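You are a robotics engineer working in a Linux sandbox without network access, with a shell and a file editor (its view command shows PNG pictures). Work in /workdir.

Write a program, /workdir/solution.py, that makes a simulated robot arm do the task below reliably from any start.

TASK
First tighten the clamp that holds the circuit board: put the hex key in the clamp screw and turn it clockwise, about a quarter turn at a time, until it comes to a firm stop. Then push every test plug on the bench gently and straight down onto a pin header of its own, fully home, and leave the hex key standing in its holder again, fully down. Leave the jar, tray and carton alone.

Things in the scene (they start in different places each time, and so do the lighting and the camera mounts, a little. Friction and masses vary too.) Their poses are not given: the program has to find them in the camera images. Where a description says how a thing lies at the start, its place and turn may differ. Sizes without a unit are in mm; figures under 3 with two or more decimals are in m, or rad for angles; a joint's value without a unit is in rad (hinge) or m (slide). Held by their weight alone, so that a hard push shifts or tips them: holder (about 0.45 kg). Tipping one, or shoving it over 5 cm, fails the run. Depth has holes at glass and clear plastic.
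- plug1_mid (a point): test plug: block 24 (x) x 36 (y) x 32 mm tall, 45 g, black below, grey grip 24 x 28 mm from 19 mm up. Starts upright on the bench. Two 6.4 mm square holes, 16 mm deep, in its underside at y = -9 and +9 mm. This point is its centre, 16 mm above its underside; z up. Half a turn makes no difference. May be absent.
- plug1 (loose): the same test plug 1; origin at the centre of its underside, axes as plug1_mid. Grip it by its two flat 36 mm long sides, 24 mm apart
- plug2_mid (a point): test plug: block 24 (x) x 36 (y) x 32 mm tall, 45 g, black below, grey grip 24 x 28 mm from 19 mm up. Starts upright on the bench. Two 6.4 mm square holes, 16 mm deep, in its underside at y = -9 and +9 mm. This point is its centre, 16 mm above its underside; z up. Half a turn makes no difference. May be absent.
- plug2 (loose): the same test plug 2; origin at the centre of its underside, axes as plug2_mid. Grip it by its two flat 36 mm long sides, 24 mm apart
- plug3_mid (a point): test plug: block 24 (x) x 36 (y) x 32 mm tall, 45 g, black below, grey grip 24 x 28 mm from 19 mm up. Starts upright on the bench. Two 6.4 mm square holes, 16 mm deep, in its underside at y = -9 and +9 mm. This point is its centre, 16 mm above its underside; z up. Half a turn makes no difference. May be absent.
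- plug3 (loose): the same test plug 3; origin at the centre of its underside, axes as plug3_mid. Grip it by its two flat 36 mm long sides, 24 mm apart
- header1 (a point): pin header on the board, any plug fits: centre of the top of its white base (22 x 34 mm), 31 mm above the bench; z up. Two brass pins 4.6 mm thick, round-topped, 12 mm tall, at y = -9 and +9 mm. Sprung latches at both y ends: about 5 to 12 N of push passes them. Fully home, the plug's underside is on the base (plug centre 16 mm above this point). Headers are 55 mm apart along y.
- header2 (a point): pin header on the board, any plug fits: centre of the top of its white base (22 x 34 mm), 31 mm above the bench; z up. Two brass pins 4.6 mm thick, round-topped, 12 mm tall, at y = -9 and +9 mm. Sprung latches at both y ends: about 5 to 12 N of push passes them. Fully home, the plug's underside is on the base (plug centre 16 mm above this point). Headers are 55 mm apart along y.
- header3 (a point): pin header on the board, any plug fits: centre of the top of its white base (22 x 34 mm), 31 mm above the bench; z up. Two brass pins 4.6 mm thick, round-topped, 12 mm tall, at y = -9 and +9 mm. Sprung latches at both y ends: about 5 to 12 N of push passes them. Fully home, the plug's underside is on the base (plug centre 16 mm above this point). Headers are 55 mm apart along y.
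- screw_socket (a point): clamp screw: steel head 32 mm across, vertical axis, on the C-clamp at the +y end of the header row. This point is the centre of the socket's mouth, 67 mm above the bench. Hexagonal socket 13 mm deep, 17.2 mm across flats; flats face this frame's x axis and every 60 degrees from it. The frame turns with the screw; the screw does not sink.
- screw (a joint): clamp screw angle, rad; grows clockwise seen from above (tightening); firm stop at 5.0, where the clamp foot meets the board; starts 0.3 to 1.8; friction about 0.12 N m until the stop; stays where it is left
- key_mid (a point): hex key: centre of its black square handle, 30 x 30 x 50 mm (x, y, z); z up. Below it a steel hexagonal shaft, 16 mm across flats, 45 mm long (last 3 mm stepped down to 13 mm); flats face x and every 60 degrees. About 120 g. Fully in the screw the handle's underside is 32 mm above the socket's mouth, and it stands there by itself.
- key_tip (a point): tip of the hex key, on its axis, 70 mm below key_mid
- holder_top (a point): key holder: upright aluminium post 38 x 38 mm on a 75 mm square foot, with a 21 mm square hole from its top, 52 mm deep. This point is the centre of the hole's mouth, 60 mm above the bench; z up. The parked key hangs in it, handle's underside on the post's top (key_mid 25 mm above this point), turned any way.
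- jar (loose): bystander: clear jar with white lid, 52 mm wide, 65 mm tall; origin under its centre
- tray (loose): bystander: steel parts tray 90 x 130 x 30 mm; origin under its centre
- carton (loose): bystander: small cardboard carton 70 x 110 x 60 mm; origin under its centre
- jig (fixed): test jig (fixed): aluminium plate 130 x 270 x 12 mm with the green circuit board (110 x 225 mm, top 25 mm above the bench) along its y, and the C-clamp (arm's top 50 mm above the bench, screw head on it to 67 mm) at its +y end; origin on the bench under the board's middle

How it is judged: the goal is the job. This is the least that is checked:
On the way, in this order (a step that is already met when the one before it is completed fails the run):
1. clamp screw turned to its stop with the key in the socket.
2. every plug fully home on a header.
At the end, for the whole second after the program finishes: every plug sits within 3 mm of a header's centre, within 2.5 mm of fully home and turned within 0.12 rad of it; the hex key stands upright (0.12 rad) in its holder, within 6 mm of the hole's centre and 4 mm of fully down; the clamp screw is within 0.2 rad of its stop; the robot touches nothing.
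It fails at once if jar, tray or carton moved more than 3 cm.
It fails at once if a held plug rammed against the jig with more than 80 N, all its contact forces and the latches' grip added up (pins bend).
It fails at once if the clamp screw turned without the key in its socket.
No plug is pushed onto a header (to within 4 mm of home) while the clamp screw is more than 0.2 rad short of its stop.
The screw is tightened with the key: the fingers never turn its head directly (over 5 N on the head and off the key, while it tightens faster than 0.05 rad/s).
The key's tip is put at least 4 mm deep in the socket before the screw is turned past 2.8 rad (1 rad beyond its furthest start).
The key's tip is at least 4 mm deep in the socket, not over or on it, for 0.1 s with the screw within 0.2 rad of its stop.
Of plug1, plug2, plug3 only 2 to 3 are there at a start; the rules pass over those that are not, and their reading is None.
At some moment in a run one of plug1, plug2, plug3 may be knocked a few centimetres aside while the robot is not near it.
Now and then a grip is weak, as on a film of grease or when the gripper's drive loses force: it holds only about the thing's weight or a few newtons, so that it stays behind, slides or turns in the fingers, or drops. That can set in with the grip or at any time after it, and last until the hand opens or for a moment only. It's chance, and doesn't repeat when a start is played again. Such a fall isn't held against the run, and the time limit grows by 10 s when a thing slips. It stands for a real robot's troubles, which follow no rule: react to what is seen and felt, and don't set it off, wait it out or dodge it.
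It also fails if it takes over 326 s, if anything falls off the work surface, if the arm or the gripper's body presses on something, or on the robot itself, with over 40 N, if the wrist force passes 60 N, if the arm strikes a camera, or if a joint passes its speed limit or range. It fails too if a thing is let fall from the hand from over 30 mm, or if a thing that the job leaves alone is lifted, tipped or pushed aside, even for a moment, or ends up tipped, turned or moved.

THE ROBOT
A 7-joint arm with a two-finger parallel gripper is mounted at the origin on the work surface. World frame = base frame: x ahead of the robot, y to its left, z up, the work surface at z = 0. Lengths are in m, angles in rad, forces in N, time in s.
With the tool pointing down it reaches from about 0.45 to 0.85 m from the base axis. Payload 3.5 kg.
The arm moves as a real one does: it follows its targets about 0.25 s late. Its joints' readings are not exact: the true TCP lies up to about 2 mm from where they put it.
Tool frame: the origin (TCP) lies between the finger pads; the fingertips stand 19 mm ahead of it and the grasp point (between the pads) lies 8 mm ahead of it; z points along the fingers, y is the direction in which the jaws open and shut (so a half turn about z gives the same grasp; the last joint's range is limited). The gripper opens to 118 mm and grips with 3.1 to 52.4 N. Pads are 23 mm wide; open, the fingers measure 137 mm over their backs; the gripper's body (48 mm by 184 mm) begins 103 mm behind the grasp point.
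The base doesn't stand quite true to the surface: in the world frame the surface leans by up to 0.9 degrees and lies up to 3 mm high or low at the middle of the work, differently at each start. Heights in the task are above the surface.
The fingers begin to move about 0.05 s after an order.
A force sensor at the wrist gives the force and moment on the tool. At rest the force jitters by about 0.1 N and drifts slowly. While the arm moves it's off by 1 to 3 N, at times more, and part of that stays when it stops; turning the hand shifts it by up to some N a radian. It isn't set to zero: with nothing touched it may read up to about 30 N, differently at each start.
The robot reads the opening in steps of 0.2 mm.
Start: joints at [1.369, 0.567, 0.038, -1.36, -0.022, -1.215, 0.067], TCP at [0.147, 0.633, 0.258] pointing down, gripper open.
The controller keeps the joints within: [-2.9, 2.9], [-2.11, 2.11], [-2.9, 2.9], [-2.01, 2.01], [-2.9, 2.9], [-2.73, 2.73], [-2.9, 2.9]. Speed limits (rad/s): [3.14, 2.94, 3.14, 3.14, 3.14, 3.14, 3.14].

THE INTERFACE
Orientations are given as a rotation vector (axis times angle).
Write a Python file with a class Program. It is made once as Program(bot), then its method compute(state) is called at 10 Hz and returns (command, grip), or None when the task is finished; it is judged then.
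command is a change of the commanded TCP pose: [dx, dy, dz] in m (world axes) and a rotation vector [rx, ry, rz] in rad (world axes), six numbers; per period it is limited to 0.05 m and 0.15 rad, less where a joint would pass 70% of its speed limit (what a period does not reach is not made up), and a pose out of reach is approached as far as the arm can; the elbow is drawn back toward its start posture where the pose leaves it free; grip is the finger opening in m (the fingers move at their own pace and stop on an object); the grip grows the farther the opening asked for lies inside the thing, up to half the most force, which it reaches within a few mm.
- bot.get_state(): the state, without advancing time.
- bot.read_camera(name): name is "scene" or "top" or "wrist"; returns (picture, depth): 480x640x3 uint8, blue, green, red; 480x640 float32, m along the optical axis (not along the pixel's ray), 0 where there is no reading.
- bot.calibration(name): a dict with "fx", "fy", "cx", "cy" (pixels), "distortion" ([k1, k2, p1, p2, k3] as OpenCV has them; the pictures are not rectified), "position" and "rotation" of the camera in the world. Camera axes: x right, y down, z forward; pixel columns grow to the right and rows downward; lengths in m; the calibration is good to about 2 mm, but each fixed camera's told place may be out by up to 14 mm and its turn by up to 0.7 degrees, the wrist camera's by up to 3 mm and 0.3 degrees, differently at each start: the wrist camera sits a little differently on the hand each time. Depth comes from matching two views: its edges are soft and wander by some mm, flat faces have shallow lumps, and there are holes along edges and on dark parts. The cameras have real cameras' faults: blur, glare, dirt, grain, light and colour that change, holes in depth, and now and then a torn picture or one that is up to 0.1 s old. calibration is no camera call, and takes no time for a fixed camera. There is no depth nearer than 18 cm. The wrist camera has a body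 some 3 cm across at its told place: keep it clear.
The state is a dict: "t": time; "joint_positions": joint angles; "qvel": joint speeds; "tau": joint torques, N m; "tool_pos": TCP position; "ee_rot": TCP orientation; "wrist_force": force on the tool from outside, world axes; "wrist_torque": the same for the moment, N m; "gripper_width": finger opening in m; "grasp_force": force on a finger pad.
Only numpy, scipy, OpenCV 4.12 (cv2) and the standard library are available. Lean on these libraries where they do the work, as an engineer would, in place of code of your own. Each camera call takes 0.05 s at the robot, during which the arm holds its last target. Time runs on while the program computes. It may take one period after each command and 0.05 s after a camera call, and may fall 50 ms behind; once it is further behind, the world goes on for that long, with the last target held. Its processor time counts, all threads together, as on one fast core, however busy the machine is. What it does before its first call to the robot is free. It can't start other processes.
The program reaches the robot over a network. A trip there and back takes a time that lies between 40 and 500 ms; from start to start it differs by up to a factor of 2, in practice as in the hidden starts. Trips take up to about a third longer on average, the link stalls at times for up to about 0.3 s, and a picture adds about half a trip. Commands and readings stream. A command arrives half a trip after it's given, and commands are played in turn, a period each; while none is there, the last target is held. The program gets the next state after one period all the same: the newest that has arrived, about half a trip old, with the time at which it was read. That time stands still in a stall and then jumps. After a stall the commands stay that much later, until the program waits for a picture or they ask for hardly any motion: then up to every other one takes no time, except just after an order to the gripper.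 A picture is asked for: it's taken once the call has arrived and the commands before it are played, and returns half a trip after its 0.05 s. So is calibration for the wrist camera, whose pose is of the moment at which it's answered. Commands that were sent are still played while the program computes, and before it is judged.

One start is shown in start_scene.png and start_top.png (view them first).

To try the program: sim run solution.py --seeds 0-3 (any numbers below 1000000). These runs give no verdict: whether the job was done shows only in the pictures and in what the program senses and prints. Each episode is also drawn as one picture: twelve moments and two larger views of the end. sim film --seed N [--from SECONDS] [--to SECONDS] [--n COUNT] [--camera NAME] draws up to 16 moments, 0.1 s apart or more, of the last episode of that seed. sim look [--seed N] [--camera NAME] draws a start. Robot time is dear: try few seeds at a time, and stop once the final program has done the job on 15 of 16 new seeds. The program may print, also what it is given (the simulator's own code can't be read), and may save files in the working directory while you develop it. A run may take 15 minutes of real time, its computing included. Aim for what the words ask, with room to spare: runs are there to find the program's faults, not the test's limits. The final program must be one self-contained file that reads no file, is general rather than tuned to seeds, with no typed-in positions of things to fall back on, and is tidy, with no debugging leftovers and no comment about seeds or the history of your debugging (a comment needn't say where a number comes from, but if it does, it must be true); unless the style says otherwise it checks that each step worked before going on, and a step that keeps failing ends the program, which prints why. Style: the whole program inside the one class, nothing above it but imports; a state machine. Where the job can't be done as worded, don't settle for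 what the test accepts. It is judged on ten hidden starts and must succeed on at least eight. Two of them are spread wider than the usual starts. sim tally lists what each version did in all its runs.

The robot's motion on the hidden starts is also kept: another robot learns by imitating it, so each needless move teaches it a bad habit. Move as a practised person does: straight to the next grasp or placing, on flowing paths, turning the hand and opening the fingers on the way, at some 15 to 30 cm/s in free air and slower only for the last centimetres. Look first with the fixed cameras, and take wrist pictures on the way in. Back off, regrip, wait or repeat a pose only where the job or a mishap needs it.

View /workdir/start_scene.png

View /workdir/start_top.png

```bash
cd /workdir; ls -la; sim --help; sim run --help; sim look --help; sim film --help; nproc; python3 -c "import cv2,scipy,numpy;print(cv2.__version__,scipy.__version__,numpy.__version__)"
```

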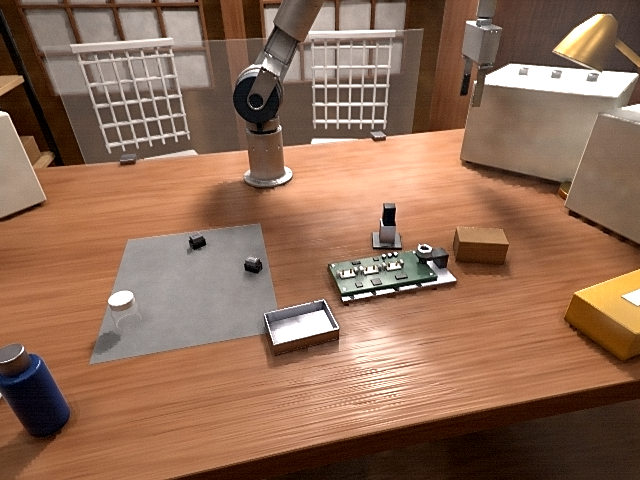

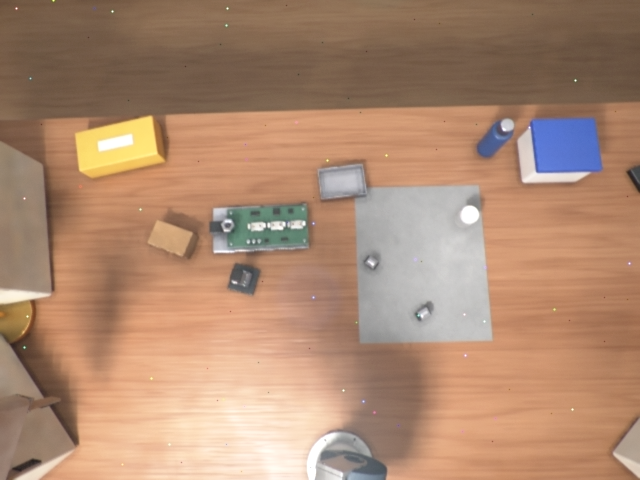

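```text
total 836
drwxr-xr-x  3 agent agent   4096 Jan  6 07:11 .
drwxr-xr-x 23 root  root    4096 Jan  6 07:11 ..
drwxr-xr-x  2 agent agent   4096 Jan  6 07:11 pics
-rw-r--r--  1 agent agent 508533 Jan  1  1970 start_scene.png
-rw-r--r--  1 agent agent 331517 Jan  1  1970 start_top.png
usage: sim [-h] {run,look,film,tally} ...

positional arguments:
  {run,look,film,tally}

options:
  -h, --help            show this help message and exit
usage: sim run [-h] [--seeds SEEDS] [--film] program

positional arguments:
  program

options:
  -h, --help     show this help message and exit
  --seeds SEEDS
  --film
usage: sim look [-h] [--seed SEED] [--camera CAMERA]

options:
  -h, --help       show this help message and exit
  --seed SEED
  --camera CAMERA
usage: sim film [-h] [--seed SEED] [--from START] [--to STOP] [--n N]
                [--camera CAMERA]

options:
  -h, --help       show this help message and exit
  --seed SEED
  --from START
  --to STOP
  --n N
  --camera CAMERA
4
4.12.0 1.16.1 2.3.5
```

```bash
cd /workdir; mkdir -p d; cat > probe0.py <<'E'
import numpy as np, pickle, time, os
class Program:
    def __init__(s,bot):
        s.bot=bot
    def compute(s,st):
        b=s.bot
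        print(st)
        D={'st':st}
        for n in ['top','scene','wrist']:
            D[n]=(b.read_camera(n),b.calibration(n)); print(n,D[n][1],b.get_state()['t'])
        D['top2']=(b.read_camera('top'),b.calibration('top'))
        i=0
        while os.path.exists(f'/workdir/d/s{i}.pkl'): i+=1
        pickle.dump(D,open(f'/workdir/d/s{i}.pkl','wb'))
        return None
E
time sim run probe0.py --seeds 0-0; ls d pics
```

```text
seed 0: ran (2.68 s)
  peaks (forces smoothed over 0.04 s; joint_speed as a share of its limit): {'wrist_N': 0.12, 'joint_speed': 0.0}
  printed:
    {'t': 0.0, 'joint_positions': array([ 1.36878095,  0.56743129,  0.0386449 , -1.36060051, -0.02201479,
           -1.21535036,  0.06703787]), 'qvel': array([-0.00057146, -0.00033048, -0.00071797, -0.00019431,  0.00027846,
            0.00069414,  0.00022307]), 'tau': array([-3.46021460e-02, -5.50060948e+01, -1.69042187e+00,  1.52059443e+01,
           -5.70802959e-01, -1.31444923e-02,  6.50910383e-03]), 'tool_pos': array([0.14731293, 0.63281629, 0.25676772]), 'ee_rot': array([ 2.45982741e+00,  1.95287008e+00, -1.73895837e-03]), 'wrist_force': array([  4.36411229,   8.33361311, -13.95534335]), 'wrist_torque': array([ 0.21615813, -0.26863909, -0.0948252 ]), 'grasp_force': 0.0, 'gripper_width': 0.117975}
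    top {'fx': 435.06, 'fy': 434.46, 'cx': 317.55, 'cy': 239.66, 'distortion': array([-0.05533,  0.06123, -0.00026,  0.00124, -0.02078]), 'position': array([0.36521578, 0.01432963, 1.19887342]), 'rotation': array([-2.06993986,  2.13640205, -0.22070314])} 0.2167
    scene {'fx': 413.4, 'fy': 413.4, 'cx': 314.8, 'cy': 247.5, 'distortion': array([0.05, 0.  , 0.  , 0.  , 0.  ]), 'position': array([ 1.34410183, -0.12620305,  0.62685789]), 'rotation': array([-1.76478839, -1.45788948,  0.73427727])} 0.525
    wrist {'fx': 454.61, 'fy': 454.61, 'cx': 323.49, 'cy': 244.94, 'distortion': array([0.1122, 0.    , 0.    , 0.    , 0.    ]), 'position': array([0.15274731, 0.70257926, 0.42289826]), 'rotation': array([ 2.89249986, -0.3315359 , -0.03904454])} 0.9833
1 run
d:
s0.pkl

pics:

real	0m17.232s
user	0m0.055s
sys	0m0.016s
```

```bash
cd /workdir; time sim run probe0.py --seeds 1-11 | grep -E "^seed|wrist \{|top \{"; ls d pics; cat > v.py <<'E'
import pickle,numpy as np,cv2,glob
ims=[]
for i in range(12):
    D=pickle.load(open(f'd/s{i}.pkl','rb'))
    ims.append(D['top'][0][0])
cv2.imwrite('o.png',np.vstack([np.hstack(ims[i*3:i*3+3]) for i in range(4)]))
E
python3 v.py
```

View /workdir/o.png

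```text
seed 1: ran (2.48 s)
    top {'fx': 435.06, 'fy': 434.46, 'cx': 317.55, 'cy': 239.66, 'distortion': array([-0.05533,  0.06123, -0.00026,  0.00124, -0.02078]), 'position': array([0.35256896, 0.03892834, 1.21398976]), 'rotation': array([-2.06166081,  2.14694004, -0.2152373 ])} 0.1917
    wrist {'fx': 454.61, 'fy': 454.61, 'cx': 323.49, 'cy': 244.94, 'distortion': array([0.1122, 0.    , 0.    , 0.    , 0.    ]), 'position': array([0.15273162, 0.70258128, 0.42289689]), 'rotation': array([ 2.8924978 , -0.33150447, -0.03905136])} 0.85
seed 2: ran (2.53 s)
    top {'fx': 435.06, 'fy': 434.46, 'cx': 317.55, 'cy': 239.66, 'distortion': array([-0.05533,  0.06123, -0.00026,  0.00124, -0.02078]), 'position': array([0.35271693, 0.03831654, 1.22408375]), 'rotation': array([-1.99170865,  2.20595342, -0.2413533 ])} 0.1917
    wrist {'fx': 454.61, 'fy': 454.61, 'cx': 323.49, 'cy': 244.94, 'distortion': array([0.1122, 0.    , 0.    , 0.    , 0.    ]), 'position': array([0.1527495 , 0.70257886, 0.4229007 ]), 'rotation': array([ 2.89250474, -0.33154413, -0.03904241])} 0.8917
seed 3: ran (2.69 s)
    top {'fx': 435.06, 'fy': 434.46, 'cx': 317.55, 'cy': 239.66, 'distortion': array([-0.05533,  0.06123, -0.00026,  0.00124, -0.02078]), 'position': array([0.34986265, 0.02948694, 1.21847429]), 'rotation': array([-2.13358769,  2.08547425, -0.20940174])} 0.2167
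    wrist {'fx': 454.61, 'fy': 454.61, 'cx': 323.49, 'cy': 244.94, 'distortion': array([0.1122, 0.    , 0.    , 0.    , 0.    ]), 'position': array([0.15276773, 0.70257274, 0.42290529]), 'rotation': array([ 2.8925027 , -0.33158148, -0.03903205])} 1.0
seed 4: ran (2.5 s)
    top {'fx': 435.06, 'fy': 434.46, 'cx': 317.55, 'cy': 239.66, 'distortion': array([-0.05533,  0.06123, -0.00026,  0.00124, -0.02078]), 'position': array([0.35089857, 0.02687899, 1.21609652]), 'rotation': array([-2.18671512,  2.01958187, -0.22532446])} 0.1917
    wrist {'fx': 454.61, 'fy': 454.61, 'cx': 323.49, 'cy': 244.94, 'distortion': array([0.1122, 0.    , 0.    , 0.    , 0.    ]), 'position': array([0.15276877, 0.7027348 , 0.42208156]), 'rotation': array([ 2.89137158, -0.33139204, -0.03918115])} 0.8667
seed 5: ran (2.39 s)
    top {'fx': 435.06, 'fy': 434.46, 'cx': 317.55, 'cy': 239.66, 'distortion': array([-0.05533,  0.06123, -0.00026,  0.00124, -0.02078]), 'position': array([0.35194285, 0.03169012, 1.20016033]), 'rotation': array([-1.98672668,  2.2192489 , -0.22305768])} 0.1833
    wrist {'fx': 454.61, 'fy': 454.61, 'cx': 323.49, 'cy': 244.94, 'distortion': array([0.1122, 0.    , 0.    , 0.    , 0.    ]), 'position': array([0.15274492, 0.70258068, 0.42289973]), 'rotation': array([ 2.89250553, -0.33153338, -0.03904588])} 0.7833
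seed 6: ran (3.03 s)
    top {'fx': 435.06, 'fy': 434.46, 'cx': 317.55, 'cy': 239.66, 'distortion': array([-0.05533,  0.06123, -0.00026,  0.00124, -0.02078]), 'position': array([0.38819294, 0.0200017 , 1.21370612]), 'rotation': array([-2.15185276,  2.091246  , -0.21149596])} 0.2417
    wrist {'fx': 454.61, 'fy': 454.61, 'cx': 323.49, 'cy': 244.94, 'distortion': array([0.1122, 0.    , 0.    , 0.    , 0.    ]), 'position': array([0.15276546, 0.70273731, 0.42207917]), 'rotation': array([ 2.89137151, -0.3313846 , -0.03918427])} 1.2833
seed 7: ran (2.61 s)
    top {'fx': 435.06, 'fy': 434.46, 'cx': 317.55, 'cy': 239.66, 'distortion': array([-0.05533,  0.06123, -0.00026,  0.00124, -0.02078]), 'position': array([0.32387876, 0.00969863, 1.19635874]), 'rotation': array([-2.19299628,  1.96796662, -0.23978068])} 0.2083
    wrist {'fx': 454.61, 'fy': 454.61, 'cx': 323.49, 'cy': 244.94, 'distortion': array([0.1122, 0.    , 0.    , 0.    , 0.    ]), 'position': array([0.15275605, 0.70257805, 0.4228977 ]), 'rotation': array([ 2.892499  , -0.33155449, -0.03904067])} 0.9417
seed 8: ran (2.41 s)
    top {'fx': 435.06, 'fy': 434.46, 'cx': 317.55, 'cy': 239.66, 'distortion': array([-0.05533,  0.06123, -0.00026,  0.00124, -0.02078]), 'position': array([0.37977284, 0.04148258, 1.21443969]), 'rotation': array([-2.01468089,  2.22878609, -0.23178704])} 0.1833
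    wrist {'fx': 454.61, 'fy': 454.61, 'cx': 323.49, 'cy': 244.94, 'distortion': array([0.1122, 0.    , 0.    , 0.    , 0.    ]), 'position': array([0.15277242, 0.70273513, 0.42208029]), 'rotation': array([ 2.89137048, -0.33140181, -0.03917848])} 0.8083
seed 9: ran (2.61 s)
    top {'fx': 435.06, 'fy': 434.46, 'cx': 317.55, 'cy': 239.66, 'distortion': array([-0.05533,  0.06123, -0.00026,  0.00124, -0.02078]), 'position': array([0.36939727, 0.04562753, 1.22117076]), 'rotation': array([-2.05749421,  2.15852232, -0.23911563])} 0.2
    wrist {'fx': 454.61, 'fy': 454.61, 'cx': 323.49, 'cy': 244.94, 'distortion': array([0.1122, 0.    , 0.    , 0.    , 0.    ]), 'position': array([0.15273476, 0.7025779 , 0.42290356]), 'rotation': array([ 2.89250563, -0.33151491, -0.03904845])} 0.95
seed 10: ran (2.72 s)
    top {'fx': 435.06, 'fy': 434.46, 'cx': 317.55, 'cy': 239.66, 'distortion': array([-0.05533,  0.06123, -0.00026,  0.00124, -0.02078]), 'position': array([0.39156289, 0.01386394, 1.22649433]), 'rotation': array([-2.15611195,  2.10924192, -0.17719701])} 0.2083
    wrist {'fx': 454.61, 'fy': 454.61, 'cx': 323.49, 'cy': 244.94, 'distortion': array([0.1122, 0.    , 0.    , 0.    , 0.    ]), 'position': array([0.15276565, 0.70273789, 0.4220778 ]), 'rotation': array([ 2.89137151, -0.3313843 , -0.03918437])} 1.05
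seed 11: ran (2.29 s)
    top {'fx': 435.06, 'fy': 434.46, 'cx': 317.55, 'cy': 239.66, 'distortion': array([-0.05533,  0.06123, -0.00026,  0.00124, -0.02078]), 'position': array([0.33713243, 0.03303049, 1.22059297]), 'rotation': array([-2.16641925,  2.03998019, -0.22991441])} 0.175
    wrist {'fx': 454.61, 'fy': 454.61, 'cx': 323.49, 'cy': 244.94, 'distortion': array([0.1122, 0.    , 0.    , 0.    , 0.    ]), 'position': array([0.15275643, 0.70257497, 0.42289763]), 'rotation': array([ 2.89249185, -0.33155891, -0.03903717])} 0.725
d:
s0.pkl
s1.pkl
s10.pkl
s11.pkl
s2.pkl
s3.pkl
s4.pkl
s5.pkl
s6.pkl
s7.pkl
s8.pkl
s9.pkl

pics:

real	0m48.517s
user	0m0.063s
sys	0m0.005s
```

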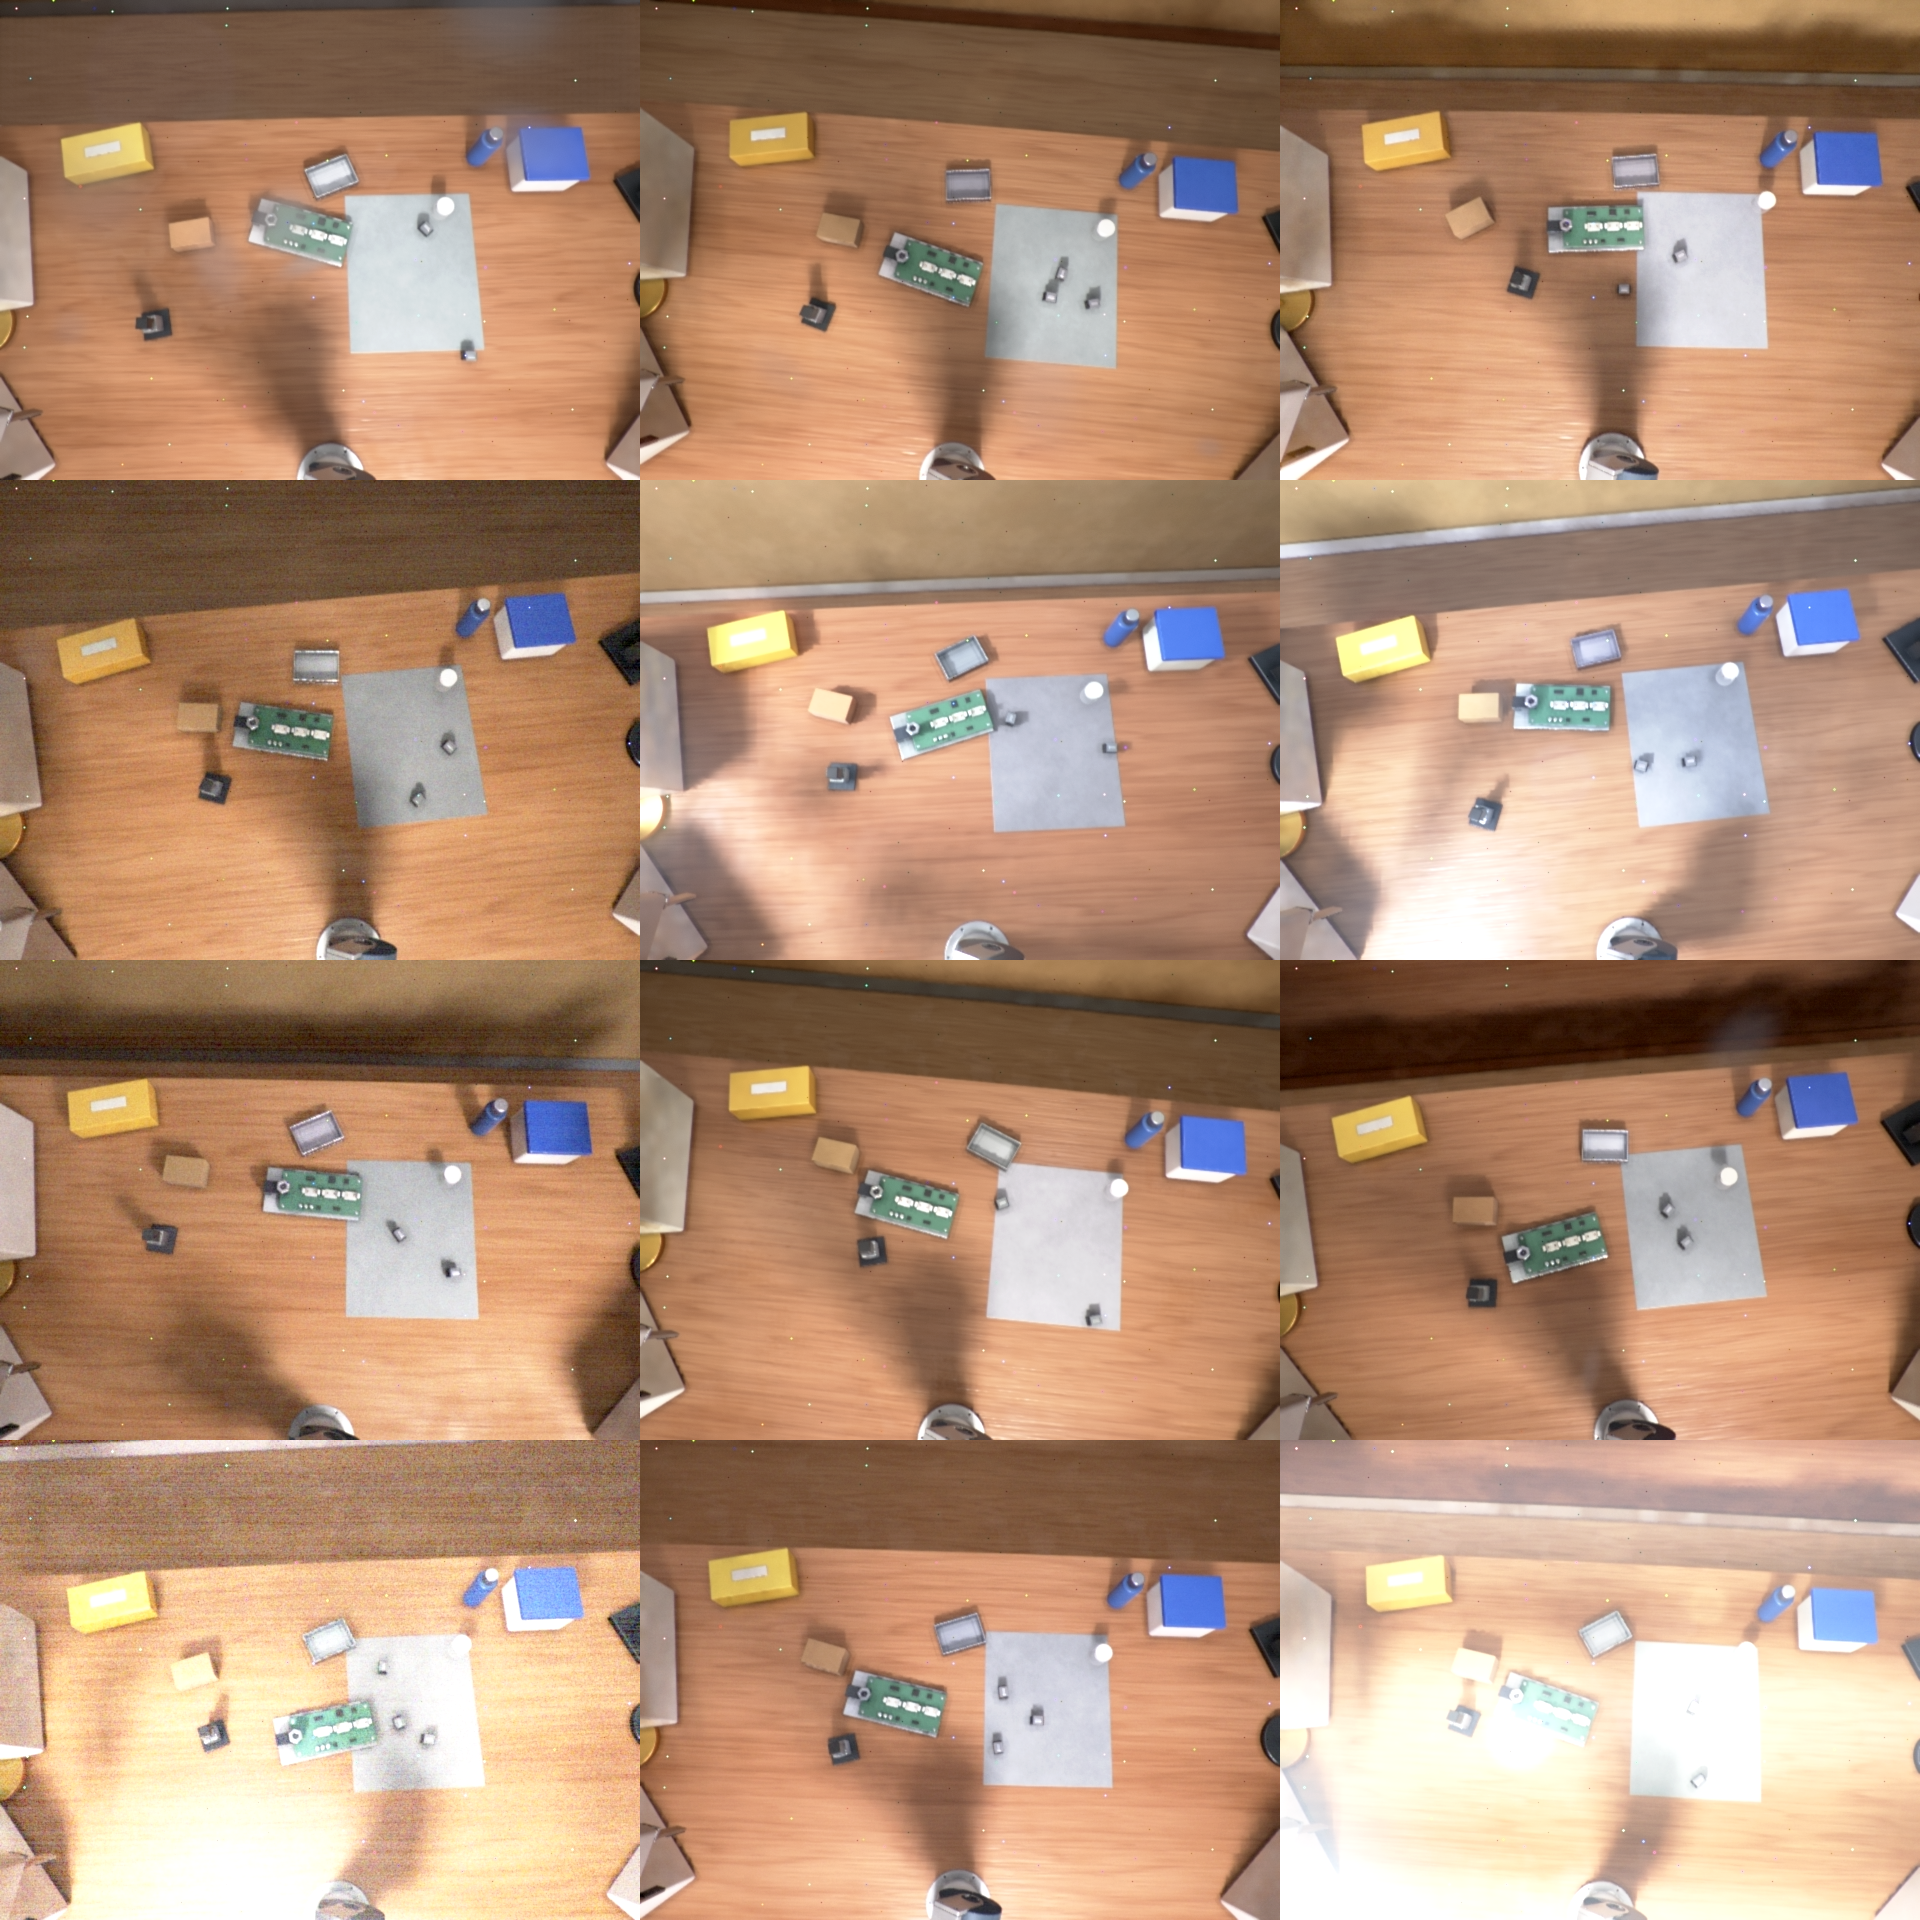

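```bash
cd /workdir; cat > lib.py <<'E'
import pickle,numpy as np,cv2
from scipy.spatial.transform import Rotation as Ro
def K(c): return np.array([[c['fx'],0,c['cx']],[0,c['fy'],c['cy']],[0,0,1]])
def cloud(dep,c):
    u,v=np.meshgrid(np.arange(640.),np.arange(480.))
    r=cv2.undistortPoints(np.stack([u,v],-1).reshape(-1,1,2),K(c),c['distortion']).reshape(480,640,2)
    P=np.dstack([r*dep[...,None],dep])
    return P@Ro.from_rotvec(c['rotation']).as_matrix().T+c['position']
def hm(dep,c,lo=-.02,hi=.12):
    P=cloud(dep,c); z=np.clip((P[...,2]-lo)/(hi-lo),0,1)
    im=cv2.applyColorMap((z*255).astype(np.uint8),cv2.COLORMAP_TURBO); im[dep==0]=0
    return im
E
cat > v.py <<'E'
from lib import *
rows=[]
for i in [1,9,11]:
    D=pickle.load(open(f'd/s{i}.pkl','rb'))
    (im,dep),c=D['top']; (im2,dep2),c2=D['scene']
    f=lambda x:cv2.resize(x[120:390,120:520],None,fx=1.6,fy=1.6,interpolation=cv2.INTER_NEAREST)
    rows.append(np.hstack([f(hm(dep,c)),f(im2),f(hm(dep2,c2))]))
cv2.imwrite('o.png',np.vstack(rows))
cv2.imwrite('o2.png',np.vstack([np.hstack([pickle.load(open(f'd/s{i+j}.pkl','rb'))['wrist'][0][0] for i in range(3)]) for j in (0,9)]))
E
python3 v.py
```

View /workdir/o.png

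View /workdir/o2.png

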